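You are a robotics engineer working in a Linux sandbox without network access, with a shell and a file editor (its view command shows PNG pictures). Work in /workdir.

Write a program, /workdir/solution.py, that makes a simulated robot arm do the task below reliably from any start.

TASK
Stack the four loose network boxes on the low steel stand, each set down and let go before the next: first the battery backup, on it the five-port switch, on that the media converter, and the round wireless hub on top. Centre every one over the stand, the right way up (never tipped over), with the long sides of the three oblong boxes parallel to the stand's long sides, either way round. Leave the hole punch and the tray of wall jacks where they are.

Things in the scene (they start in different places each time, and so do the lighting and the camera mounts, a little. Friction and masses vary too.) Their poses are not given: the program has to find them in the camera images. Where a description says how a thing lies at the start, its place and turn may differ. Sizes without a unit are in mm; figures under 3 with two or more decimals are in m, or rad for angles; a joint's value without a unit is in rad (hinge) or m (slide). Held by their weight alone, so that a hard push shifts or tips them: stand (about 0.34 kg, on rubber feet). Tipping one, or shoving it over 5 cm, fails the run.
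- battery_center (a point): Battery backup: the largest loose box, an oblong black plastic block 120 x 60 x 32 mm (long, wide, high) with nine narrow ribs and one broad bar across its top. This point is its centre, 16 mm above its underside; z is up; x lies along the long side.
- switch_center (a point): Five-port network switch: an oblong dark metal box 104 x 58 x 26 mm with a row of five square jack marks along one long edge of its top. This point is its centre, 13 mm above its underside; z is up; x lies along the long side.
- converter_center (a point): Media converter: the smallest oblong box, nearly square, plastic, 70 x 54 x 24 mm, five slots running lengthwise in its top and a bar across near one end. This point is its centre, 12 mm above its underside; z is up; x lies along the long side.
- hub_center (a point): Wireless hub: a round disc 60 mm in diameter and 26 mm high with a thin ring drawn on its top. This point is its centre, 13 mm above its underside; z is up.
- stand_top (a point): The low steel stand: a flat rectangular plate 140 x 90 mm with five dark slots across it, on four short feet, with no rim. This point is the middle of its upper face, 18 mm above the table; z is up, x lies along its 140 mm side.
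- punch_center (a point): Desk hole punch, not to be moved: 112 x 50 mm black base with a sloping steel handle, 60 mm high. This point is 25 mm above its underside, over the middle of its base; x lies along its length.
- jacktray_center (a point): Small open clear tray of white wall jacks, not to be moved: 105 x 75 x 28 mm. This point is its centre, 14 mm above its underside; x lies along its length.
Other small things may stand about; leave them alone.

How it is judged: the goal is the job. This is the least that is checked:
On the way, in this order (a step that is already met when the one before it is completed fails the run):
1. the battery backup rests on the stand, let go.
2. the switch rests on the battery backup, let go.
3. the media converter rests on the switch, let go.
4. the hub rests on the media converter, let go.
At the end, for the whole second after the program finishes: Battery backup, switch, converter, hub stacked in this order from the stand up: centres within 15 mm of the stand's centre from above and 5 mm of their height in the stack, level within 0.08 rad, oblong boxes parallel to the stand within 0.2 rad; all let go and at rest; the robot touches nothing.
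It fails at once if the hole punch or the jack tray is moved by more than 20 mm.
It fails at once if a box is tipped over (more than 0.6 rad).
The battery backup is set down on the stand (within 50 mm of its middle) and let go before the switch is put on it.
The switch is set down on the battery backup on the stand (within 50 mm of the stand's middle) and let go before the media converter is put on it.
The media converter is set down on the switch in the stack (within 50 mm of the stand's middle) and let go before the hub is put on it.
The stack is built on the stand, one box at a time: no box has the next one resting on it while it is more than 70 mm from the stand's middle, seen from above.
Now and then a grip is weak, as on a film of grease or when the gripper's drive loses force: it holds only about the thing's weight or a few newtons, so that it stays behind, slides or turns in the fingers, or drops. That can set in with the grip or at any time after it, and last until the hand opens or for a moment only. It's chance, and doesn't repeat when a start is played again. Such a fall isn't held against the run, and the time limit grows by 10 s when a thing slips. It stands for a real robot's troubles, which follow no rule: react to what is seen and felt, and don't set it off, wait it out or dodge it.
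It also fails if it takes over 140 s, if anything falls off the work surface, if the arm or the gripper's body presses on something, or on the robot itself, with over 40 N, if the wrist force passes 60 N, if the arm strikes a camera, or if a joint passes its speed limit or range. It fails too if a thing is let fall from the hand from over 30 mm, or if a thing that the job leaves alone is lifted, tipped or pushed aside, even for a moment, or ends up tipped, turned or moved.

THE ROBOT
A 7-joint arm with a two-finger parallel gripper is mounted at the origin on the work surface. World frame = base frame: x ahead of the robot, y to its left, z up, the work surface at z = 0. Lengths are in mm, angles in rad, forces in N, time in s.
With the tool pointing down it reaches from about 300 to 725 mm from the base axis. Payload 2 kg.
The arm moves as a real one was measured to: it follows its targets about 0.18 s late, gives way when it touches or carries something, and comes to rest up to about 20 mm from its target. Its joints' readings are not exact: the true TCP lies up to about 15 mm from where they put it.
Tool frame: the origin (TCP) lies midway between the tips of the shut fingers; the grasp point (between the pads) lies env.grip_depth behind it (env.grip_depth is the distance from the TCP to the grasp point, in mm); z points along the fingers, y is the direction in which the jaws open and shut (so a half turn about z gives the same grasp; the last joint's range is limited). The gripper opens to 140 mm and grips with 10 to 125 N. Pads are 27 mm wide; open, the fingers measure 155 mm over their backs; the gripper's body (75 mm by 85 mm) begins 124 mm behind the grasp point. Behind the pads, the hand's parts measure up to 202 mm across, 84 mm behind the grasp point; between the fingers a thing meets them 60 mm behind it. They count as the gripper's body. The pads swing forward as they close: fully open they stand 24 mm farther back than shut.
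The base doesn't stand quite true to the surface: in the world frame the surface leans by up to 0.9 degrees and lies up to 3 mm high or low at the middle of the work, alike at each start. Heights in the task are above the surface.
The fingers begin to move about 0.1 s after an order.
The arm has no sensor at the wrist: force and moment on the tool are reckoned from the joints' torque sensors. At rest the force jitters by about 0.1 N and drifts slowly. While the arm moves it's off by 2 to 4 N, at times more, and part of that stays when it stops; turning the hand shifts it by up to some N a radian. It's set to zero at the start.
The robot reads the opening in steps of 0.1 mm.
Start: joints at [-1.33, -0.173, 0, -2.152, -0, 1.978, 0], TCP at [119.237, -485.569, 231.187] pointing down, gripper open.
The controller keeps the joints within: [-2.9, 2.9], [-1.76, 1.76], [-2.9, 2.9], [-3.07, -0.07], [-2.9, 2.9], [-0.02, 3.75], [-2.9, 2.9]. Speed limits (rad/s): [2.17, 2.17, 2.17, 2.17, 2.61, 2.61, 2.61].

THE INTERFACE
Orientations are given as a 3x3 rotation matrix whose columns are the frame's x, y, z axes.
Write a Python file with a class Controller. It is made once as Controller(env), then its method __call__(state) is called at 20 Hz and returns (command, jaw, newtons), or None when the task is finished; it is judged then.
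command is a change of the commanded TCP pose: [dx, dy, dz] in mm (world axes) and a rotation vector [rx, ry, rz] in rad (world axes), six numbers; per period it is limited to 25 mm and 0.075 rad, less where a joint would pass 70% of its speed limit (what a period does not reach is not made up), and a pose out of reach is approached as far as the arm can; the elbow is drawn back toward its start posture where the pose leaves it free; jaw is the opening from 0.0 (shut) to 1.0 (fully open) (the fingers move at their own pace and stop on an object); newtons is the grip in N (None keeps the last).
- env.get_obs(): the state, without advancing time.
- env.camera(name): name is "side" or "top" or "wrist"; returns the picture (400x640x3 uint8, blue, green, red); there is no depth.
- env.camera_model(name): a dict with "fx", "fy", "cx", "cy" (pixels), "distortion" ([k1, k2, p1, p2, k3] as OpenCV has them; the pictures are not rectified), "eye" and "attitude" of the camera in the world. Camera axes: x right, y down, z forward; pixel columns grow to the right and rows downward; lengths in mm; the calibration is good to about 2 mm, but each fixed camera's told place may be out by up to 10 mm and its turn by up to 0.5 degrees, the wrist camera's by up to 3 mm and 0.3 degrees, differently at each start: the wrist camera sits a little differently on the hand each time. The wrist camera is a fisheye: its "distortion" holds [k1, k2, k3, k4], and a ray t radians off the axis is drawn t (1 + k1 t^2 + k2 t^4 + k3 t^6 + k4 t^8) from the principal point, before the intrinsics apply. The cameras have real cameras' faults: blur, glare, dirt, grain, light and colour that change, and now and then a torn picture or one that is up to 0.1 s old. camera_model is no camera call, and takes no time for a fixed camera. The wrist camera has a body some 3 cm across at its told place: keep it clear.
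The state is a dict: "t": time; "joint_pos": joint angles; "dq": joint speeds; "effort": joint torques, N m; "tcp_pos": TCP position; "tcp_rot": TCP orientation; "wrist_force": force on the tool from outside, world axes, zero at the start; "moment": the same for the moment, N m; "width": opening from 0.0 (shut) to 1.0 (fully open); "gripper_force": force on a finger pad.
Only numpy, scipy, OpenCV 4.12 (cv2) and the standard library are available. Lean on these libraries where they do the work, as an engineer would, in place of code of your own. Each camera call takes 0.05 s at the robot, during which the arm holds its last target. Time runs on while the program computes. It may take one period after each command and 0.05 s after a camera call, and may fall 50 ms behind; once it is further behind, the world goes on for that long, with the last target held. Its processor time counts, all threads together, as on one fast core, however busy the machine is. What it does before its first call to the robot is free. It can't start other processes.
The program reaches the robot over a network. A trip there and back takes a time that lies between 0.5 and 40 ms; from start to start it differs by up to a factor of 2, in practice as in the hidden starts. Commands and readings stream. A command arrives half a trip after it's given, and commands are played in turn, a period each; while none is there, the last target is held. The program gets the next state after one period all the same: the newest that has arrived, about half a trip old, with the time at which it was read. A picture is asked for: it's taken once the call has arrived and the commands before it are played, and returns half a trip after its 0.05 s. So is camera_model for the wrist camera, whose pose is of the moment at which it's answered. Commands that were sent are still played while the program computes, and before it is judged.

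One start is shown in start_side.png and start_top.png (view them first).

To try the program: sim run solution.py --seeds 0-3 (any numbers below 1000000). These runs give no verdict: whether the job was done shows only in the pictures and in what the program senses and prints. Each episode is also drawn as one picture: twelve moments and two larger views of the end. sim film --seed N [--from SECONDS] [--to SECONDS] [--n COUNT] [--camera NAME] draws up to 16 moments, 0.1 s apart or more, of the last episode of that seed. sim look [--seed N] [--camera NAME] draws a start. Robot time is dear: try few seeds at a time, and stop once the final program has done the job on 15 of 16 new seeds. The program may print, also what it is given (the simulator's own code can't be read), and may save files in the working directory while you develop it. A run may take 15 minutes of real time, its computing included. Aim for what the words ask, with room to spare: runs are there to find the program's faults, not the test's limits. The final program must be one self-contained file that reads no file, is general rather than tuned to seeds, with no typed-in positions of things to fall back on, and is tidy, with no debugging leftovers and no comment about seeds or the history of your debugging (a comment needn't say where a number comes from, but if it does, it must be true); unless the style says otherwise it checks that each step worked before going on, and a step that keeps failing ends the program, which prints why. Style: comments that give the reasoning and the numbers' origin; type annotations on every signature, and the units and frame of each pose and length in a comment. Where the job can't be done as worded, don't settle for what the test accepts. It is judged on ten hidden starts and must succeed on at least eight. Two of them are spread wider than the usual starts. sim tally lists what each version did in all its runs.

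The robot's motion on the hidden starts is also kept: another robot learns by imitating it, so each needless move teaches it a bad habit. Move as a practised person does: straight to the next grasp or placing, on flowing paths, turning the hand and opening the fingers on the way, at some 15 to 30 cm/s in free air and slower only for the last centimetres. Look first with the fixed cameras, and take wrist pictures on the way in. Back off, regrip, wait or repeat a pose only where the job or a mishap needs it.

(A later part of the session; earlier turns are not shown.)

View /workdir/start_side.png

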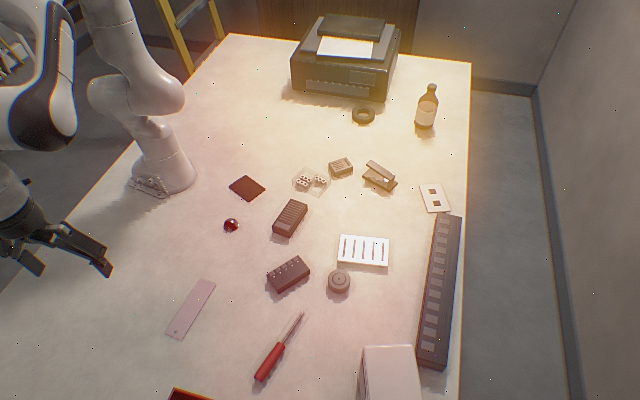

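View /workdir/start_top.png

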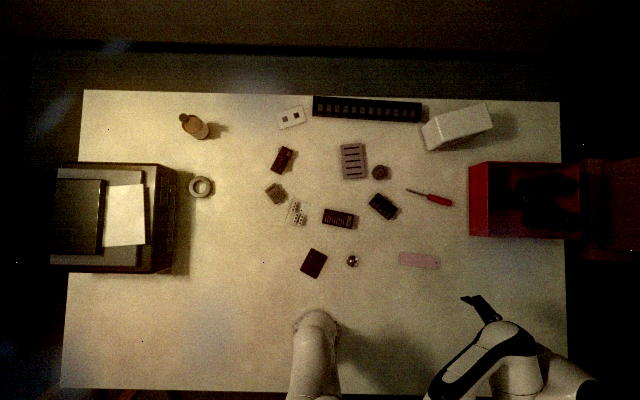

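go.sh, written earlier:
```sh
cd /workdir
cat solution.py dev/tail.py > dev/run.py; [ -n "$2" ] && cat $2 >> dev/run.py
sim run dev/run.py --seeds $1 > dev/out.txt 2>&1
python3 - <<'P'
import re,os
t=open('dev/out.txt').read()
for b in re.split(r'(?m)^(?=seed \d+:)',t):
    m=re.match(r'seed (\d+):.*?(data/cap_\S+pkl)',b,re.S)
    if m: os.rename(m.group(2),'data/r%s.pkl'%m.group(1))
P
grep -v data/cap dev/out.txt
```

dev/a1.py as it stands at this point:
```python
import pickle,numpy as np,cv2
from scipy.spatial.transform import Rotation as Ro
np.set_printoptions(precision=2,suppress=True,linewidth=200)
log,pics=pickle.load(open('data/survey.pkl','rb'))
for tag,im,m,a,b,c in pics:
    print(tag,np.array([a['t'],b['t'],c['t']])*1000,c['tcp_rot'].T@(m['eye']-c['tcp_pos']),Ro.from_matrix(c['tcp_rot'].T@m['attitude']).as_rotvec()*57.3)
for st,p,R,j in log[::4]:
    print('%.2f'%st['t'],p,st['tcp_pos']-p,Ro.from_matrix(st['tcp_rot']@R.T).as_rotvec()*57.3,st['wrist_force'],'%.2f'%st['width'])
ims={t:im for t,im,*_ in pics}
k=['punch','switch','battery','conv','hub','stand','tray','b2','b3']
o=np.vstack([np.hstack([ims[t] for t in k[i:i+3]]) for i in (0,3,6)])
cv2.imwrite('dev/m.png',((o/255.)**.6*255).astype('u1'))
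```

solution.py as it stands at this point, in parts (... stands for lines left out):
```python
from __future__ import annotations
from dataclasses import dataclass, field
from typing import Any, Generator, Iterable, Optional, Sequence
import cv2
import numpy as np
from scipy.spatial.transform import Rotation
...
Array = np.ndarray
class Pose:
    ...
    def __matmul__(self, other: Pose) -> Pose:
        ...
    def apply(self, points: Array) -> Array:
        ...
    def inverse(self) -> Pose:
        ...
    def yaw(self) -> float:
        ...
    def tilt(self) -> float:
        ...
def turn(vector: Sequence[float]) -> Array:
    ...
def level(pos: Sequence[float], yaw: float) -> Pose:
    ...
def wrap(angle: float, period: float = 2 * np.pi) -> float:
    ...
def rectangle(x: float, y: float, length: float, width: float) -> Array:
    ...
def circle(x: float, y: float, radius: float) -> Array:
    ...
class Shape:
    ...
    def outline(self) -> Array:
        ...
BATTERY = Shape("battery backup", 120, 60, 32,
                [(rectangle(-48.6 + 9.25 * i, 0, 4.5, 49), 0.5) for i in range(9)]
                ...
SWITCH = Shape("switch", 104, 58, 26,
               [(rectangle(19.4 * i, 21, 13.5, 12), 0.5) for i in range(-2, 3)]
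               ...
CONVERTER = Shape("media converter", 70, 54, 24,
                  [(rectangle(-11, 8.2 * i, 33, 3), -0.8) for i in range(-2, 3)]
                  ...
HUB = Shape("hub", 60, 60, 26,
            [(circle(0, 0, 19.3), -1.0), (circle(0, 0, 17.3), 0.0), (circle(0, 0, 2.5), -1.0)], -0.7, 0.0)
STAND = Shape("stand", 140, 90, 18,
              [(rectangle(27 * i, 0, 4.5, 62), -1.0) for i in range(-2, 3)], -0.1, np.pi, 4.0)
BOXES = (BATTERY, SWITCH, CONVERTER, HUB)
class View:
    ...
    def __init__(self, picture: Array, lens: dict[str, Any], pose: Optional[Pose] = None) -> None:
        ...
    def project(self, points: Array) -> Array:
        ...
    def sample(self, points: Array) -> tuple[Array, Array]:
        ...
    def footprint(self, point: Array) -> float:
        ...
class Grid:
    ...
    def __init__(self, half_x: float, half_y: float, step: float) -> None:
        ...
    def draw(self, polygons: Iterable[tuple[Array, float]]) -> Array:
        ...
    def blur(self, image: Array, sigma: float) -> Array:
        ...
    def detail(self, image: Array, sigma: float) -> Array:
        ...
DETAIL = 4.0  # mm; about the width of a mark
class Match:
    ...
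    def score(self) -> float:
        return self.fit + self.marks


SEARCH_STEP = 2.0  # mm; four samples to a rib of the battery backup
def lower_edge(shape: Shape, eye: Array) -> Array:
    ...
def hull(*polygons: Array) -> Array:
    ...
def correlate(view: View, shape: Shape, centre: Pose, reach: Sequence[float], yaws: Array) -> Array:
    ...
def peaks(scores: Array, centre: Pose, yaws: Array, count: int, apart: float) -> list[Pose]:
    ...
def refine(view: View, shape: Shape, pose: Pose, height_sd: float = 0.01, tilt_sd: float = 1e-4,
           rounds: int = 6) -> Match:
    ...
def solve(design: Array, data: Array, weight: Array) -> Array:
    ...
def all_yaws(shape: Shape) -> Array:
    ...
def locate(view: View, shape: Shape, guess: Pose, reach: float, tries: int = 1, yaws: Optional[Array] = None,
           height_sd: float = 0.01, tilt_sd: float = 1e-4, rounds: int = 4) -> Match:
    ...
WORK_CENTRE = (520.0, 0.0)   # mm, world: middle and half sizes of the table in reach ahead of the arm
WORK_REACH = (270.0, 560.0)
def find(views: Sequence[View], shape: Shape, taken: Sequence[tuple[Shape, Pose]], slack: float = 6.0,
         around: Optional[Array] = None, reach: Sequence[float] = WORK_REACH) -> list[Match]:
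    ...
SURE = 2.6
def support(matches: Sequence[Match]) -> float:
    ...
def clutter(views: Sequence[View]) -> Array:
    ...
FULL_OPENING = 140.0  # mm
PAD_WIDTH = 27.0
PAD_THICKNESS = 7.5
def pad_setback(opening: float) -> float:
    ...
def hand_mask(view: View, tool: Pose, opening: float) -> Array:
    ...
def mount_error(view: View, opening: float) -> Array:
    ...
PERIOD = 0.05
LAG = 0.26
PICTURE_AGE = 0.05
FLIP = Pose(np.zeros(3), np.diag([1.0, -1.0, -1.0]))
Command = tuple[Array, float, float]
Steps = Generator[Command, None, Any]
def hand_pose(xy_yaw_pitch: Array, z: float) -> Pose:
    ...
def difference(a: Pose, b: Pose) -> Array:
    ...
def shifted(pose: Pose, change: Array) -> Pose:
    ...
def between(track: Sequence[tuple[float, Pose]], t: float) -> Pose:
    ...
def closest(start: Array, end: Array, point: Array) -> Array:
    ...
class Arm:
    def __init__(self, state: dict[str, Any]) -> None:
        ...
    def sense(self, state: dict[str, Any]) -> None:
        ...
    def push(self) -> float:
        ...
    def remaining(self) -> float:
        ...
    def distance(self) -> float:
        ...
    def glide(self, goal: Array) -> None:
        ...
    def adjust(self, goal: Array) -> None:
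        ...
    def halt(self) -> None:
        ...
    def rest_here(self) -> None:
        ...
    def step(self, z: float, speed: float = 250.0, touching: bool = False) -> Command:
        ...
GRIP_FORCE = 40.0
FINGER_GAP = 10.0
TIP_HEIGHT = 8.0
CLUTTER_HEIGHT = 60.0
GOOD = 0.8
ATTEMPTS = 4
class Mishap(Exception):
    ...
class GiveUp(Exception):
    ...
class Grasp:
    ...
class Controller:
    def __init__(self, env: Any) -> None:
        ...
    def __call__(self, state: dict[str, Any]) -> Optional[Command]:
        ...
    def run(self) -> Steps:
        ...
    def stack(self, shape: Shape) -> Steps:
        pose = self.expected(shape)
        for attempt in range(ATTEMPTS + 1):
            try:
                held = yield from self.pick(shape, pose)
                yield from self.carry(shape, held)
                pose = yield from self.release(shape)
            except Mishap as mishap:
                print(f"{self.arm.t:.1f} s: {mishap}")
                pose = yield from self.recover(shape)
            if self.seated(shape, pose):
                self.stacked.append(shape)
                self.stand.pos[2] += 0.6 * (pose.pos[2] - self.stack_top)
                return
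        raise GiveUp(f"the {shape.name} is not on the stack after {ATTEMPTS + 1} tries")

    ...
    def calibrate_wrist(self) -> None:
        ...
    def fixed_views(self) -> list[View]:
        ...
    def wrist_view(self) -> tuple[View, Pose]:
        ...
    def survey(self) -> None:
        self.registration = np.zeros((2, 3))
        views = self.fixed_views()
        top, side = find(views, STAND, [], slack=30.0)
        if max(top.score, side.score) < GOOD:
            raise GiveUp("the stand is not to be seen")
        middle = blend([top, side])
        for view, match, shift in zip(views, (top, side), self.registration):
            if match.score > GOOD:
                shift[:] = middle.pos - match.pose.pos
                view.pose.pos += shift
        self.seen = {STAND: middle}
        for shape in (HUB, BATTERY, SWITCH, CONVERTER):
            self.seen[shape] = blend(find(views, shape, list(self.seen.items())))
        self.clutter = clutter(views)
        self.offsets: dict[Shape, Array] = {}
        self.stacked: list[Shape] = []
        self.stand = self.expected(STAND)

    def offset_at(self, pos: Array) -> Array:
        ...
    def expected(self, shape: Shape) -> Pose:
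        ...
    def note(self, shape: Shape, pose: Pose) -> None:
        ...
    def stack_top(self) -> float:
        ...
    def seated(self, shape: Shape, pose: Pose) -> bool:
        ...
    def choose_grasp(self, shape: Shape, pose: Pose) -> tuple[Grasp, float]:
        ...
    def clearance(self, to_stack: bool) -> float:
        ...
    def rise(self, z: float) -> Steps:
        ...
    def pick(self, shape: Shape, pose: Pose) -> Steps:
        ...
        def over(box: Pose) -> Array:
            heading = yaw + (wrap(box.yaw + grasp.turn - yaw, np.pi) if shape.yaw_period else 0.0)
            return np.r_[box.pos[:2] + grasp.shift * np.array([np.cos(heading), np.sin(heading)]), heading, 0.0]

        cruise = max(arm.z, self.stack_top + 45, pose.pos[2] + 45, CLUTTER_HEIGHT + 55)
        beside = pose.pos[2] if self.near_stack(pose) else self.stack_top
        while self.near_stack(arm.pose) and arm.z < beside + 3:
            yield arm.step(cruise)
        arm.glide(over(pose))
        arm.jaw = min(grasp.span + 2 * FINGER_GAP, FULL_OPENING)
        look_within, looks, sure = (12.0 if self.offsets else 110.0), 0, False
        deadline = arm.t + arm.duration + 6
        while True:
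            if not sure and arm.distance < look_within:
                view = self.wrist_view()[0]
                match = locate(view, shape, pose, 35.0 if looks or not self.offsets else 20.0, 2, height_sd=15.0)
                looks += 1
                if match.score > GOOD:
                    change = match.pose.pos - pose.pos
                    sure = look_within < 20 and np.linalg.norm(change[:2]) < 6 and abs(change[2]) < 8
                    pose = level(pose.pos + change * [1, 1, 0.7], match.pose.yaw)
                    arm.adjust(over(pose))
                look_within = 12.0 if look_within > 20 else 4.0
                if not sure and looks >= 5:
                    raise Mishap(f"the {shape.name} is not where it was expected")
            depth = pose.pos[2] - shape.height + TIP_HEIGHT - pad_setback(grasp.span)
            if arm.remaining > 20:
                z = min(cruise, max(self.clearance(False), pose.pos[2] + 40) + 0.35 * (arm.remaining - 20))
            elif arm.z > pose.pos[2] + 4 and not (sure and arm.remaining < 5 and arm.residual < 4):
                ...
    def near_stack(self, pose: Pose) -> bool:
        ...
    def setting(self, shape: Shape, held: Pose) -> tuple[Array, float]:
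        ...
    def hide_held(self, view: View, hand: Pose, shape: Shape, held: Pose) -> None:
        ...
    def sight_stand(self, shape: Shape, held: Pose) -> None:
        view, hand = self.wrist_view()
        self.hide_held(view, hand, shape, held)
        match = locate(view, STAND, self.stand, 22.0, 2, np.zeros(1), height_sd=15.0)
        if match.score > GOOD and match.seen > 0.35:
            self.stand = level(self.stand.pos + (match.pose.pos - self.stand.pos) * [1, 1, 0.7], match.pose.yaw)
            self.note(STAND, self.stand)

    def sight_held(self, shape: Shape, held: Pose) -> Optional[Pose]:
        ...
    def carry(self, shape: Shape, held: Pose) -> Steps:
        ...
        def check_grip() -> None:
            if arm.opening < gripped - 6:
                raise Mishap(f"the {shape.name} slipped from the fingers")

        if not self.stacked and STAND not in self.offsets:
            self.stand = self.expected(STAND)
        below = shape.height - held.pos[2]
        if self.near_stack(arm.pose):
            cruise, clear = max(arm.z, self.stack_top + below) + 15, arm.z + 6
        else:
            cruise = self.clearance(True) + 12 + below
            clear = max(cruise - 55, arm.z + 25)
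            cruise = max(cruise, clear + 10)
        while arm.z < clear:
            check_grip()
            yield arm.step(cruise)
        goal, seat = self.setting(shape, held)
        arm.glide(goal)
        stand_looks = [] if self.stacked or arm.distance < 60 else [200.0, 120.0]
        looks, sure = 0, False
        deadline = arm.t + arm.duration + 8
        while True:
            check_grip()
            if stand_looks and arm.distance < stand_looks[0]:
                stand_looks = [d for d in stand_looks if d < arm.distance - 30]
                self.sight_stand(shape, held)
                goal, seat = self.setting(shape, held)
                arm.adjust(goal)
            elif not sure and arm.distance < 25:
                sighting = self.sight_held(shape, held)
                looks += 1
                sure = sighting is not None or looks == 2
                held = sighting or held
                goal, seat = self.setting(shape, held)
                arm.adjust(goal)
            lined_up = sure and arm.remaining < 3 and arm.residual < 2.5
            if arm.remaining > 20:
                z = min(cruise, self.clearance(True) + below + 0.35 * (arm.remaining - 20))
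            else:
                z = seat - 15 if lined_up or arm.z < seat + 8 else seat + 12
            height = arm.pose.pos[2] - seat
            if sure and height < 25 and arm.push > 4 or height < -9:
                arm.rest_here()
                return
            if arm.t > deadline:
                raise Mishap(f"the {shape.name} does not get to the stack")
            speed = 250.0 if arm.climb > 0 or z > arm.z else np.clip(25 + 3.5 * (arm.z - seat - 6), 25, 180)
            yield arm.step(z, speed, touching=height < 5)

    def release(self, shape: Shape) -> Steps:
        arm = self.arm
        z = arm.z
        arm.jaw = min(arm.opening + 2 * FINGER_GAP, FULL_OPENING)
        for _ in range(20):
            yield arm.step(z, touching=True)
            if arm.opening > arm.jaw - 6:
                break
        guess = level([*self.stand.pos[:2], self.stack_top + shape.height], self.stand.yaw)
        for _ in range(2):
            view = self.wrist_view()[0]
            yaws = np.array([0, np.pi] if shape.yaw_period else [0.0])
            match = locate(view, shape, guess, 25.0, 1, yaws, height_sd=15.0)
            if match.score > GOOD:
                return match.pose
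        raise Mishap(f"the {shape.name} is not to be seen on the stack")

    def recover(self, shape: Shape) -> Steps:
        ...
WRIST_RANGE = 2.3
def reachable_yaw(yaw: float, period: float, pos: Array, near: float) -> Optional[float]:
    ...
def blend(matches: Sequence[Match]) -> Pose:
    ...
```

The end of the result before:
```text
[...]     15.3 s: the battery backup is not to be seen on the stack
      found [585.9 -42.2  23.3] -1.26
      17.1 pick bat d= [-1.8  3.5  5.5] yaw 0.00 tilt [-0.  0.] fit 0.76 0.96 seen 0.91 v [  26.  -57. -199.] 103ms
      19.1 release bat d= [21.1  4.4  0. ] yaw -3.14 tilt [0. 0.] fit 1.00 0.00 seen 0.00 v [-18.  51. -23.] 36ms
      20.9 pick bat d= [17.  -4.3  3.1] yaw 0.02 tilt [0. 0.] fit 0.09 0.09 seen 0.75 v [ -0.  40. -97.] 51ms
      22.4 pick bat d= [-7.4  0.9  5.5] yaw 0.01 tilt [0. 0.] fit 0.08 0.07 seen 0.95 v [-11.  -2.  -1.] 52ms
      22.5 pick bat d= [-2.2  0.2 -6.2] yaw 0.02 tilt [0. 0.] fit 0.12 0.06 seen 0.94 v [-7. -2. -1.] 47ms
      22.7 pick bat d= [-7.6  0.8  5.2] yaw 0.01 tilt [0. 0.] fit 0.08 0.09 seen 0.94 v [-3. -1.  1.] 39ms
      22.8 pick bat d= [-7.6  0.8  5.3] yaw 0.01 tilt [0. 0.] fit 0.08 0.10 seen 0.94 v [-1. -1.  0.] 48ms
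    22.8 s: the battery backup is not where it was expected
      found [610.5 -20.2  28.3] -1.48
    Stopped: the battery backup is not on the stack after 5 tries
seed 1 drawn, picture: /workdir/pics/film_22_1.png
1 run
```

```bash
cd /workdir; python3 - <<'E'
s=open('solution.py').read()
s=s.replace("            if sure and height < 25 and arm.push > 4 or height < -9:","            if sure and arm.z < seat + 20 and (arm.push > 4 or arm.z < seat - 10 and height < -9):")
s=s.replace("        return self.fit + self.marks\n","        return (self.fit + self.marks) * min(1.0, self.seen / 0.4)\n")
s=s.replace("if match.score > GOOD and match.seen > 0.35:","if match.score > GOOD:")
open('solution.py','w').write(s)
E
bash dev/go.sh 1
cat > dev/st.py <<'E'
import sys,pickle,numpy as np
np.set_printoptions(precision=1,suppress=True,linewidth=200)
L=pickle.load(open(f'data/r{sys.argv[1]}.pkl','rb')); a,b=map(float,sys.argv[2:4]); k=int(sys.argv[4]) if len(sys.argv)>4 else 1
for st,ref,sag,ph,push,c in L['st'][::k]:
    if a<=st['t']<=b: print('%.2f'%st['t'],ph[:4],ref[[0,1,4]],st['tcp_pos']-ref[[0,1,4]],sag[:3],'Fz %.1f p %.1f w %.1f g %.0f'%(st['wrist_force'][2],push,st['width']*140,st['gripper_force']))
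E
python3 dev/st.py 1 5 12 2
```

```text
seed 1: ran (41.98 s, 1.91 s of it while the program computed)
  peaks (forces smoothed over 0.04 s; joint_speed as a share of its limit): {'wrist_N': 12.54, 'joint_speed': 0.53}
  printed:
      4.7 pick bat d= [ 8.5 -8.4 -6.1] yaw 0.01 tilt [0. 0.] fit 0.75 0.95 seen 0.75 v [176. 149. -89.] 48ms
      5.4 pick bat d= [1.1 0.3 0.4] yaw -0.00 tilt [-0.  0.] fit 0.74 0.96 seen 0.91 v [  64.   34. -117.] 48ms
      7.8 sight_stand sta d= [-5.2  3.   6.7] yaw 0.02 tilt [ 0. -0.] fit 0.52 0.91 seen 1.00 v [-38. 305.  -3.] 103ms
      8.3 sight_stand sta d= [2.3 3.6 2.4] yaw 0.00 tilt [-0.  0.] fit 0.64 0.96 seen 0.96 v [ 28. 208.   7.] 56ms
      8.8 sight_held bat d= [ 0.5 -0.2  0.6] yaw 0.01 tilt [-2.9 -0.7] fit 0.79 0.98 seen 0.68 v [ -9. 131. -59.] 20ms
      10.8 release bat d= [-0.1 -1.  -4.5] yaw 3.13 tilt [-0.  0.] fit 0.79 0.98 seen 0.83 v [4. 3. 7.] 20ms
      13.6 pick swi d= [ 0.7 -3.7 -0.3] yaw 0.01 tilt [-0.  0.] fit 0.60 0.86 seen 0.91 v [  -8.  -50. -124.] 32ms
      17.7 sight_held swi d= [-0.1 -0.1  2.5] yaw 0.01 tilt [-3.2 -2.3] fit 0.66 0.95 seen 0.69 v [-26.  94. -70.] 20ms
      19.5 release swi d= [ 1.1 -1.4 -3.2] yaw 3.14 tilt [-0. -0.] fit 0.53 0.93 seen 0.86 v [15. 11. 14.] 16ms
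      21.1 pick med d= [ 2.9  1.1 -2. ] yaw 0.02 tilt [-0.  0.] fit 0.67 0.97 seen 0.88 v [  25.    8. -183.] 24ms
      24.0 sight_held med d= [0.3 0.1 4.4] yaw 0.01 tilt [-0.6 -3.8] fit 0.71 0.98 seen 0.55 v [-109.  113.  -34.] 15ms
      25.8 release med d= [-18.5   1.2  -3.1] yaw -0.00 tilt [-0.  0.] fit 0.43 0.81 seen 0.92 v [ 2. -2.  0.] 16ms
      26.1 pick med d= [ 0.4  0.1 -0.1] yaw -0.00 tilt [-0.  0.] fit 0.41 0.79 seen 0.93 v [26. 15. 25.] 19ms
      28.2 sight_held med d= [-5.8  9.   9.7] yaw 0.03 tilt [-2.  -7.1] fit 0.36 0.49 seen 0.68 v [ 0. -0.  1.] 16ms
      28.2 sight_held med d= [-0.9  8.3 14.9] yaw -0.01 tilt [11.4 -1.5] fit 0.37 0.70 seen 0.64 v [ 0. -0.  1.] 15ms
      29.1 release med d= [21.1 -7.6  0.2] yaw -3.08 tilt [-0. -0.] fit 0.60 0.97 seen 0.76 v [ -4. -11.  -6.] 11ms
      29.9 pick med d= [-0.8 -2.1 -4.9] yaw -0.01 tilt [-0. -0.] fit 0.63 0.96 seen 0.99 v [105.  -7.  11.] 24ms
      31.6 sight_held med d= [0.4 8.  5.5] yaw 0.00 tilt [ 0.1 -3.7] fit 0.48 0.84 seen 0.67 v [ 0. -0.  0.] 12ms
      33.4 release med d= [-21.6   2.9  -1.5] yaw -0.01 tilt [ 0. -0.] fit 0.34 0.69 seen 0.93 v [3. 1. 7.] 16ms
      34.2 pick med d= [-1.5 -9.7 -3.9] yaw 0.00 tilt [ 0. -0.] fit 0.45 0.84 seen 0.99 v [-73.   5. -48.] 27ms
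      34.9 pick med d= [0.4 1.9 1.6] yaw 0.01 tilt [0. 0.] fit 0.49 0.87 seen 0.94 v [14. -5. -1.] 20ms
      36.2 sight_held med d= [-1.8  7.8 -2. ] yaw -0.01 tilt [-14.3  -0.9] fit 0.34 0.44 seen 0.71 v [ 0. -0.  0.] 15ms
      36.2 sight_held med d= [ 4.2  7.3 11.3] yaw -0.06 tilt [2.5 0.6] fit 0.34 0.73 seen 0.64 v [ 0. -0.  0.] 11ms
      37.4 release med d= [ 20.1 -13.   -0.1] yaw 3.13 tilt [-0. -0.] fit 0.64 0.98 seen 0.76 v [3. 2. 0.] 16ms
      38.0 pick med d= [ 0.3 -1.5 -4.3] yaw -0.00 tilt [-0. -0.] fit 0.63 0.97 seen 1.00 v [ 82. -29. 112.] 19ms
      39.5 sight_held med d= [-0.5  8.   3. ] yaw 0.00 tilt [-0.7 -0.3] fit 0.48 0.82 seen 0.69 v [-0.  0.  0.] 20ms
      40.6 release med d= [-21.3 -10.7   1. ] yaw -0.00 tilt [-0. -0.] fit 0.30 0.58 seen 0.93 v [-11.  -5. -10.] 16ms
    Stopped: the media converter is not on the stack after 5 tries
seed 1 drawn, picture: /workdir/pics/film_23_1.png
1 run
5.08 pick [542.7 -66.4  56.5] [-27.4 -16.   26.2] [-9.6  2.7  0.6] Fz 0.2 p 0.0 w 80.0 g 0
5.18 pick [544.8 -65.9  45.7] [-18.1  -9.4  32.2] [-10.    2.    0.9] Fz 1.4 p 1.2 w 80.0 g 0
5.28 pick [544.9 -65.8  37.9] [-8.3 -4.2 32.1] [-10.    1.9   1.6] Fz 0.4 p 0.6 w 80.0 g 0
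5.47 pick [545.5 -65.7  27.9] [-1.3  0.4 18.9] [-10.1   2.1   1.7] Fz -1.2 p -1.9 w 80.0 g 0
5.58 pick [545.8 -65.5  19.4] [-1.   0.1 19.2] [-10.1   2.3   0.5] Fz 0.6 p -0.4 w 80.0 g 0
5.67 pick [545.8 -65.5  12.2] [ 0.  -1.6 19.7] [-9.9  1.8 -0.8] Fz 0.6 p -0.0 w 80.0 g 0
5.78 pick [545.8 -65.5   6.1] [ 1.2 -2.5 19. ] [-9.4  1.1 -0.7] Fz 0.8 p 0.3 w 80.0 g 0
5.88 pick [545.8 -65.5   1.7] [ 2.2 -2.  16.9] [-8.9  0.7 -0.3] Fz -0.0 p -0.5 w 80.0 g 0
5.97 pick [545.8 -65.5   0.9] [ 2.9 -0.8 11.6] [-8.3  0.7 -0.1] Fz 0.5 p -0.1 w 80.0 g 0
6.08 pick [545.8 -65.5   0.8] [3.3 0.2 6.1] [-7.6  0.9  0.2] Fz 0.8 p 0.2 w 80.0 g 0
6.17 pick [545.8 -65.5   0.8] [3.2 0.6 1.9] [-7.2  1.   0.2] Fz -0.3 p -0.8 w 80.0 g 0
6.28 pick [545.8 -65.5   0.8] [ 3.1  0.  -0.1] [-7.2  1.   0.2] Fz -0.4 p -0.8 w 80.0 g 0
6.38 pick [545.8 -65.5   0.8] [ 3.3 -0.9 -0.6] [-7.2  1.   0.2] Fz -0.6 p -0.5 w 68.0 g 0
6.47 carr [545.8 -65.5   3.3] [ 4.1 -1.9 -2.4] [-6.4  0.6  0.2] Fz -3.3 p -3.1 w 58.7 g 43
6.58 carr [545.8 -65.5  15.8] [  3.9  -2.1 -15.4] [-5.3 -0.   0.1] Fz 3.3 p 3.5 w 58.7 g 43
6.67 carr [545.8 -65.5  38.2] [  4.   -2.1 -37.7] [-4.5 -0.4 -0.1] Fz 1.1 p 1.6 w 58.7 g 43
6.78 carr [545.9 -61.9  59.2] [  4.5  -5.4 -57.6] [-4.5 -0.4 -0.1] Fz -3.8 p -3.5 w 58.7 g 43
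6.88 carr [546.1 -51.4  74.8] [  6.2 -14.9 -67.6] [-4.5 -0.4 -0.1] Fz -5.6 p -6.1 w 58.7 g 43
6.97 carr [546.3 -35.2  84.8] [  6.1 -30.4 -63.4] [-4.5 -0.4 -0.1] Fz -4.6 p -4.6 w 58.7 g 43
7.08 carr [546.7 -14.1  87.5] [  6.7 -47.9 -45.8] [-1.9 -1.2 -7.2] Fz -4.3 p -3.8 w 58.7 g 43
7.17 carr [547.1  10.9  87.8] [  7.6 -63.2 -26.2] [  0.2  -2.2 -10.1] Fz -2.5 p 1.7 w 58.7 g 43
7.28 carr [547.5  39.   87.9] [  6.8 -73.7 -11. ] [  1.6  -2.8 -10.4] Fz -2.0 p 2.5 w 58.7 g 43
7.38 carr [548.   69.1  87.9] [  5.3 -79.3  -1.4] [ 2.7 -2.6 -9.6] Fz -1.2 p 3.3 w 58.7 g 43
7.47 carr [548.5 100.3  87.9] [  3.3 -81.6   2.4] [ 3.5 -1.5 -8.9] Fz -2.2 p 1.3 w 58.7 g 43
7.58 carr [549.  131.7  87.9] [  0.1 -82.5   2.3] [ 3.6 -0.  -8.5] Fz -2.1 p 0.1 w 58.7 g 43
7.67 carr [549.4 162.6  87.9] [ -4.2 -82.7   1.8] [ 2.   1.3 -8.1] Fz -2.9 p -0.2 w 58.7 g 43
7.97 carr [549.3 192.   87.9] [-10.  -40.9   1.5] [-1.2  2.1 -7.6] Fz -2.4 p -0.3 w 58.7 g 43
8.07 carr [548.8 219.   87.9] [ -8.6 -63.4   1. ] [-3.2  1.3 -7.5] Fz -2.3 p 0.1 w 58.7 g 43
8.17 carr [548.2 242.9  87.9] [ -5.5 -77.6   1.3] [-4.1 -1.3 -7.1] Fz -3.3 p -0.3 w 58.7 g 43
8.41 carr [548.  263.   87.9] [ -2.3 -37.1   1.5] [-4.9 -1.3 -6.6] Fz -3.7 p -1.0 w 58.7 g 43
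8.51 carr [548.2 277.5  80.5] [ -3.2 -37.7   7.4] [-5.7 -0.1 -6.7] Fz -3.1 p -0.4 w 58.7 g 43
8.61 carr [548.4 285.   64.5] [ -2.7 -34.4  22.7] [-6.1  0.3 -7. ] Fz -3.1 p -0.4 w 58.7 g 43
8.71 carr [548.4 286.2  51.5] [ -1.5 -21.4  34.2] [-6.6  0.1 -6.7] Fz -1.6 p 1.9 w 58.7 g 43
8.90 carr [548.1 286.1  42.5] [-6.1 -3.3 26. ] [-8.3 -0.2 -5.6] Fz -2.9 p 0.2 w 58.7 g 43
9.00 carr [547.9 285.8  37.5] [-7.6 -1.8 20.4] [-10.5  -0.6  -5.5] Fz -3.4 p -0.4 w 58.7 g 43
9.10 carr [547.9 285.8  36.7] [-5.3 -2.9 11.6] [-11.4  -1.3  -6.5] Fz -3.2 p -0.3 w 58.7 g 43
9.20 carr [547.9 285.8  36.6] [-1.8 -4.2  3.5] [-11.3  -2.4  -7. ] Fz -2.7 p 0.3 w 58.7 g 43
9.30 carr [547.9 285.8  36.6] [ 0.8 -4.8 -1.6] [-10.8  -3.5  -7.4] Fz -4.1 p -1.3 w 58.7 g 43
9.40 carr [547.9 285.8  36.6] [ 2.3 -4.7 -2.9] [-10.2  -4.4  -8.1] Fz -3.4 p -0.6 w 58.7 g 43
9.50 carr [547.9 285.8  34.3] [ 3.2 -3.1 -0.7] [-9.5 -4.9 -8.8] Fz -2.8 p 0.5 w 58.7 g 43
9.60 carr [547.9 285.8  30.8] [ 3.7 -1.5  2.5] [-8.7 -5.  -9.4] Fz -2.6 p 0.7 w 58.7 g 43
9.70 carr [547.9 285.8  28.3] [ 4.3 -0.5  4.8] [ -7.7  -5.  -10.1] Fz -2.0 p 1.1 w 58.7 g 43
9.80 carr [547.9 285.8  25.8] [ 5.  -0.3  7. ] [ -6.6  -5.1 -10.2] Fz -1.9 p 1.3 w 58.7 g 43
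9.90 carr [547.9 285.8  23.3] [ 5.6 -0.2  9.1] [-5.4 -5.1 -9.4] Fz -2.7 p 0.0 w 58.7 g 43
10.00 carr [547.9 285.8  20.8] [ 5.6 -0.1 10.5] [-4.2 -5.1 -8.5] Fz -3.5 p -1.2 w 58.7 g 43
10.10 carr [547.9 285.8  18.3] [ 4.7 -0.3 10.8] [-3.7 -5.1 -8.1] Fz -2.6 p -0.5 w 58.7 g 43
10.20 carr [547.9 285.8  15.8] [ 3.1 -0.7 10.6] [-3.7 -5.1 -8.1] Fz -2.9 p -0.8 w 58.7 g 43
10.30 carr [547.9 285.8  13.3] [ 1.6 -1.1 10.2] [-3.7 -5.1 -8.1] Fz -3.7 p -1.3 w 58.7 g 43
10.40 carr [547.9 285.8  10.8] [ 0.7 -1.3 10. ] [-3.7 -5.1 -8.1] Fz -2.6 p 0.1 w 58.7 g 43
10.50 rele [547.9 285.8  18.4] [ 0.4 -1.3  0. ] [-3.7 -5.1 -8.1] Fz 1.5 p 4.5 w 58.7 g 43
10.60 rele [547.9 285.8  18.4] [ 0.5 -1.2 -0.3] [-3.7 -5.1 -8.1] Fz 3.7 p 6.3 w 58.7 g 43
10.70 rele [547.9 285.8  18.4] [ 0.8 -1.  -0.2] [-3.7 -5.1 -8.1] Fz 0.2 p 2.8 w 70.6 g 0
10.89 pick [547.9 285.8  25.9] [ 1.5 -0.3 -6.3] [-3.2 -5.3 -7.6] Fz 0.5 p 0.6 w 78.7 g 0
10.99 pick [547.9 285.8  43.4] [  1.6   0.  -23.3] [-2.8 -5.2 -7.2] Fz -0.3 p -1.3 w 78.7 g 0
11.09 pick [548.2 285.2  68.1] [  1.9   1.4 -46.4] [-2.4 -5.  -7. ] Fz -1.6 p -2.6 w 78.7 g 0
11.19 pick [549.8 280.3  88.4] [  3.    8.2 -60.2] [-1.2 -4.3 -7.5] Fz -1.1 p -1.5 w 78.7 g 0
11.29 pick [553.  270.8 103.3] [  2.   18.2 -60.2] [ 0.6 -3.5 -8.9] Fz -2.7 p -2.7 w 78.0 g 0
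11.39 pick [557.6 257.3 112.7] [ -0.8  29.6 -47. ] [  2.4  -2.9 -10.1] Fz -0.0 p 0.7 w 78.0 g 0
11.49 pick [563.4 240.2 114.7] [ -4.9  40.5 -25. ] [ 4.  -2.6 -9.8] Fz 0.2 p 1.5 w 78.0 g 0
11.59 pick [570.2 219.9 115. ] [-9.6 49.9 -5.4] [ 5.3 -2.4 -7.9] Fz 1.8 p 3.2 w 78.0 g 0
11.69 pick [578.  196.9 115. ] [-13.9  58.2   6.5] [ 6.3 -2.3 -5.5] Fz 0.7 p 1.7 w 78.0 g 0
11.79 pick [586.5 171.7 115. ] [-16.6  65.5  10.3] [ 7.3 -2.3 -3.1] Fz 1.7 p 2.0 w 78.0 g 0
11.89 pick [595.6 144.6 115. ] [-19.3  70.3   8.3] [ 8.4 -2.6 -1.6] Fz -0.0 p -0.1 w 78.0 g 0
11.99 pick [605.2 116.2 115. ] [-23.1  72.4   5.1] [ 8.8 -3.8 -1. ] Fz -1.5 p -2.3 w 78.0 g 0
```

```bash
cd /workdir; cat > dev/cal.py <<'E'
import sys,pickle,glob; sys.path.insert(0,'.')
import solution as S
from solution import *
from scipy.optimize import minimize
np.set_printoptions(precision=2,suppress=True,linewidth=220)
SH={s.name:s for s in BOXES+(STAND,)}; D={s:[] for s in SH.values()}
for f in sorted(glob.glob('data/r*.pkl')):
    L=pickle.load(open(f,'rb'))
    for t,fn,n,pic,cam,g,p,sc,clear,v in L['fits']:
        if sc>1.4 and fn in('pick','release','sight_stand'):
            V=View(pic,L['lens'],Pose(*cam)); V.clear=clear.astype('f4'); V.image=pic.mean(2).astype('f4')/pic.mean()
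            D[SH[n]].append((V,Pose(*p)))
log,pics=pickle.load(open('data/survey.pkl','rb'))
for tag,im,m,*_ in pics:
    for t,sh,p in(('hub',HUB,(677.4,160.4,22,0)),('conv',CONVERTER,(637.6,83.2,23,-.268)),('conv',STAND,(543.9,279.6,17,-.15))):
        if t==tag:
            V=View(im,m); V.image=im.mean(2).astype('f4')/im.mean(); D[sh].append((V,level(p[:3],p[3])))
def rows(n,x0,dx,y0,dy,l,w,val): return [(rectangle(x0+dx*i,y0+dy*i,l,w),val) for i in n]
F={BATTERY:(lambda p:rows(range(9),p[0],p[1],0,0,p[2],p[3],.5)+rows([0],p[4],0,0,0,p[5],p[6],.5),[-48.6,9.25,4.5,49,46,20,48]),
SWITCH:(lambda p:rows(range(-2,3),0,p[0],p[1],0,p[2],p[3],.5)+[(circle(p[0]*i,p[4],p[5]),1.) for i in range(-2,3)],[19.4,21,13.5,12,10.5,2.5]),
CONVERTER:(lambda p:rows(range(-2,3),p[0],0,0,p[1],p[2],p[3],-.8)+rows([0],p[4],0,0,0,p[5],p[6],-1),[-11,8.2,33,3,24,5,34]),
HUB:(lambda p:[(circle(0,0,p[0]+1),-1.),(circle(0,0,p[0]-1),0.),(circle(0,0,p[1]),-1.)],[18.3,2.5]),
STAND:(lambda p:rows(range(-2,3),0,p[0],0,0,p[1],p[2],-1),[27,4.5,62])}
from multiprocessing import Pool
def job(i):
    sh=list(F)[i]; f,p=F[sh]; p=np.array(p,float); d=D[sh][::max(1,len(D[sh])//8)]
    def cost(p):
        sh.marks=f(p); return -np.mean([refine(V,sh,P,15.,rounds=3).fit for V,P in d])
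    c0=c=cost(p)
    for st in(.6,.3,.3,.15):
        for k in range(len(p)):
            for sg in(1,-1):
                for _ in range(4):
                    q=p.copy(); q[k]+=sg*st*(.2 if (sh,k) in((BATTERY,1),(SWITCH,0),(CONVERTER,1),(STAND,0)) else 1); e=cost(q)
                    if e<c: p,c=q,e
                    else: break
    cost(p)
    R=[refine(V,sh,P,15.,.3) for V,P in d]; Z=[refine(V,sh,P,15.).pose.pos[2]-P.pos[2] for V,P in d]
    print(sh.name,len(d),'%.3f %.3f'%(c0,c),p,'\n  dz',np.array(Z),'tilt',np.mean([r.pose.rot[2,:2]*57 for r in R],0),np.std([r.pose.rot[2,:2]*57 for r in R],0))
Pool(4).map(job,range(5))
E
python3 - <<'E'
s=open('solution.py').read()
s=s.replace('''                yield from self.carry(shape, held)
                pose = yield from self.release(shape)''','''                held = yield from self.carry(shape, held)
                pose = yield from self.release(shape, held)''')
s=s.replace('''            if sure and arm.z < seat + 20 and (arm.push > 4 or arm.z < seat - 10 and height < -9):
                arm.rest_here()
                return
''','''            if sure and arm.z < seat + 20 and (arm.push > (4 if height < 10 else 8) or arm.z < seat - 10 and height < -10):
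                arm.rest_here()
                return held
''')
s=s.replace("def release(self, shape: Shape)","def release(self, shape: Shape, held: Pose)")
s=s.replace('''        guess = level([*self.stand.pos[:2], self.stack_top + shape.height], self.stand.yaw)
''','''        guess = level((arm.pose @ held).pos, (arm.pose @ held).yaw)
''').replace('''            yaws = np.array([0, np.pi] if shape.yaw_period else [0.0])
            match = locate(view, shape, guess, 25.0, 1, yaws, height_sd=15.0)''','''            match = locate(view, shape, guess, 25.0, 2, height_sd=15.0)''')
s=s.replace("lined_up = sure and arm.remaining < 3 and arm.residual < 2.5","lined_up = sure and arm.remaining < 5 and arm.residual < 6")
s=s.replace("z = seat - 15 if lined_up or arm.z < seat + 8 else seat + 12","z = seat - 22 if lined_up or arm.z < seat + 8 else seat + 12")
s=s.replace("np.clip(25 + 3.5 * (arm.z - seat - 6), 25, 180)","np.clip(35 + 2.0 * (arm.z - seat - 4), 35, 180)")
s=s.replace("arm.remaining < 5 and arm.residual < 4)","arm.remaining < 5 and arm.residual < 5)")
open('solution.py','w').write(s)
E
bash dev/go.sh 2-4; OMP_NUM_THREADS=1 python3 dev/cal.py
```

```text
seed 2: stopped at 10.56 s: the program stopped with an error, or used up its computing time (10.56 s, 1.43 s of it while the program computed)
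  peaks (forces smoothed over 0.04 s; joint_speed as a share of its limit): {'wrist_N': 8.14, 'joint_speed': 0.36}
  printed:
    Traceback (most recent call last):
      File "/workdir/dev/run.py", line 1012, in __call__
        r=super().__call__(st); a=s.arm
      File "/workdir/dev/run.py", line 607, in __call__
        return next(self.job, None)
      File "/workdir/dev/run.py", line 1005, in run
        yield from super().run()
      File "/workdir/dev/run.py", line 616, in run
        yield from self.stack(shape)
      File "/workdir/dev/run.py", line 626, in stack
        pose = yield from self.release(shape, held)
               ^^^^^^^^^^^^^^^^^^^^^^^^^^^^^^^^^^^^
      File "/workdir/dev/run.py", line 999, in release
        return (yield from super().release(*a))
                ^^^^^^^^^^^^^^^^^^^^^^^^^^^^^^
      File "/workdir/dev/run.py", line 915, in release
        guess = level((arm.pose @ held).pos, (arm.pose @ held).yaw)
                       ~~~~~~~~~^~~~~~
      File "/workdir/dev/run.py", line 24, in __matmul__
        return Pose(self.apply(other.pos), self.rot @ other.rot)
                               ^^^^^^^^^
    AttributeError: 'NoneType' object has no attribute 'pos'
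      5.5 pick bat d= [-2.4 -0.7 -5.4] yaw 0.02 tilt [0. 0.] fit 0.57 0.83 seen 0.90 v [ 79. 191. -98.] 32ms
      6.2 pick bat d= [ 1.  -0.2 -2.4] yaw -0.01 tilt [-0.  0.] fit 0.68 0.94 seen 1.00 v [  15.   63. -116.] 32ms
      8.5 sight_stand sta d= [ 3.9 -5.3  7.3] yaw 0.02 tilt [-0.  0.] fit 0.50 0.85 seen 1.00 v [ 179. -239.   20.] 32ms
      8.8 sight_stand sta d= [-1.9 -1.3  3.2] yaw -0.00 tilt [-0.  0.] fit 0.57 0.94 seen 0.85 v [ 157. -114.  -17.] 46ms
      9.3 sight_held bat d= [-0.1  1.8  1.7] yaw -0.01 tilt [-0.4  2. ] fit 0.66 0.94 seen 0.81 v [ 112. -113.  -50.] 20ms
seed 3: stopped at 8.50 s: the program stopped with an error, or used up its computing time (8.5 s, 1.23 s of it while the program computed)
  peaks (forces smoothed over 0.04 s; joint_speed as a share of its limit): {'wrist_N': 13.96, 'joint_speed': 0.54}
  printed:
    Traceback (most recent call last):
      File "/workdir/dev/run.py", line 1012, in __call__
        r=super().__call__(st); a=s.arm
      File "/workdir/dev/run.py", line 607, in __call__
        return next(self.job, None)
      File "/workdir/dev/run.py", line 1005, in run
        yield from super().run()
      File "/workdir/dev/run.py", line 616, in run
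        yield from self.stack(shape)
      File "/workdir/dev/run.py", line 626, in stack
        pose = yield from self.release(shape, held)
               ^^^^^^^^^^^^^^^^^^^^^^^^^^^^^^^^^^^^
      File "/workdir/dev/run.py", line 999, in release
        return (yield from super().release(*a))
                ^^^^^^^^^^^^^^^^^^^^^^^^^^^^^^
      File "/workdir/dev/run.py", line 915, in release
        guess = level((arm.pose @ held).pos, (arm.pose @ held).yaw)
                       ~~~~~~~~~^~~~~~
      File "/workdir/dev/run.py", line 24, in __matmul__
        return Pose(self.apply(other.pos), self.rot @ other.rot)
                               ^^^^^^^^^
    AttributeError: 'NoneType' object has no attribute 'pos'
      3.8 pick bat d= [-0.3 -2.  -4.1] yaw 0.01 tilt [ 0. -0.] fit 0.70 0.95 seen 1.00 v [ 210.  112. -106.] 31ms
      4.4 pick bat d= [-0.3 -0.5  0.9] yaw 0.00 tilt [-0.  0.] fit 0.76 0.97 seen 1.00 v [  63.   42. -127.] 45ms
      6.6 sight_stand sta d= [-2.9 -0.4  3.2] yaw 0.02 tilt [-0. -0.] fit 0.34 0.74 seen 1.00 v [-78. 321.  82.] 32ms
      6.8 sight_stand sta d= [3.5 4.5 1.8] yaw 0.01 tilt [ 0. -0.] fit 0.57 0.95 seen 0.98 v [-121.  189.  -12.] 39ms
      7.4 sight_held bat d= [0.9 0.7 4.3] yaw -0.01 tilt [ 0.2 -2.9] fit 0.76 0.98 seen 0.79 v [-10. 152. -60.] 20ms
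seed 4: stopped at 9.76 s: the program stopped with an error, or used up its computing time (9.76 s, 1.24 s of it while the program computed)
  peaks (forces smoothed over 0.04 s; joint_speed as a share of its limit): {'wrist_N': 18.82, 'joint_speed': 0.35}
  printed:
    Traceback (most recent call last):
      File "/workdir/dev/run.py", line 1012, in __call__
        r=super().__call__(st); a=s.arm
      File "/workdir/dev/run.py", line 607, in __call__
        return next(self.job, None)
      File "/workdir/dev/run.py", line 1005, in run
        yield from super().run()
      File "/workdir/dev/run.py", line 616, in run
        yield from self.stack(shape)
      File "/workdir/dev/run.py", line 626, in stack
        pose = yield from self.release(shape, held)
               ^^^^^^^^^^^^^^^^^^^^^^^^^^^^^^^^^^^^
      File "/workdir/dev/run.py", line 999, in release
        return (yield from super().release(*a))
                ^^^^^^^^^^^^^^^^^^^^^^^^^^^^^^
      File "/workdir/dev/run.py", line 915, in release
        guess = level((arm.pose @ held).pos, (arm.pose @ held).yaw)
                       ~~~~~~~~~^~~~~~
      File "/workdir/dev/run.py", line 24, in __matmul__
        return Pose(self.apply(other.pos), self.rot @ other.rot)
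                               ^^^^^^^^^
    AttributeError: 'NoneType' object has no attribute 'pos'
      5.3 pick bat d= [ 12.7   5.2 -13.9] yaw 0.03 tilt [-0. -0.] fit 0.70 0.94 seen 1.00 v [ 68. 203. -83.] 31ms
      6.0 pick bat d= [-1.1 -2.1  0.8] yaw 0.00 tilt [ 0. -0.] fit 0.76 0.95 seen 1.00 v [  31.   62. -128.] 35ms
      7.6 sight_stand sta d= [-11.8  22.   -0.3] yaw -0.01 tilt [-0.  0.] fit 0.41 0.00 seen 0.00 v [-14.  10.   3.] 51ms
      8.2 sight_stand sta d= [ 4.9 -6.1 -3.9] yaw 0.03 tilt [-0.  0.] fit 0.58 0.83 seen 0.08 v [ 192. -175.  135.] 35ms
      8.7 sight_held bat d= [ 0.  -0.   4.8] yaw 0.00 tilt [ 1.6 -6.3] fit 0.71 0.94 seen 0.81 v [  74.  -61. -135.] 16ms
seed 2 drawn, picture: /workdir/pics/film_26_2.png
seed 3 drawn, picture: /workdir/pics/film_26_3.png
seed 4 drawn, picture: /workdir/pics/film_26_4.png
3 run
switch 2 -0.584 -0.634 [19.4  20.4  14.7  11.7   9.45  2.65] 
  dz [4.96 2.14] tilt [ 0.03 -0.66] [0.24 0.44]
battery backup 3 -0.767 -0.797 [-49.65   9.25   4.8   46.6   45.85  19.4   48.  ] 
  dz [1.29 0.5  0.02] tilt [ 0.22 -1.43] [0.52 0.56]
hub 2 -0.463 -0.474 [17.85  3.1 ] 
  dz [5.44 5.63] tilt [ 9.6  -5.79] [0.25 0.66]
stand 4 -0.552 -0.619 [27.51  6.   61.25] 
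  dz [-5.   -4.98 -5.   -4.87] tilt [ 0.84 -1.12] [0.32 0.95]
media converter 7 -0.591 -0.609 [-12.05   8.32  34.5    3.    22.95   5.9   34.3 ] 
  dz [ 1.34 -2.04 -1.72 -1.99 -1.68  2.33  2.3 ] tilt [ 1.9  -0.04] [1.4  1.43]
```

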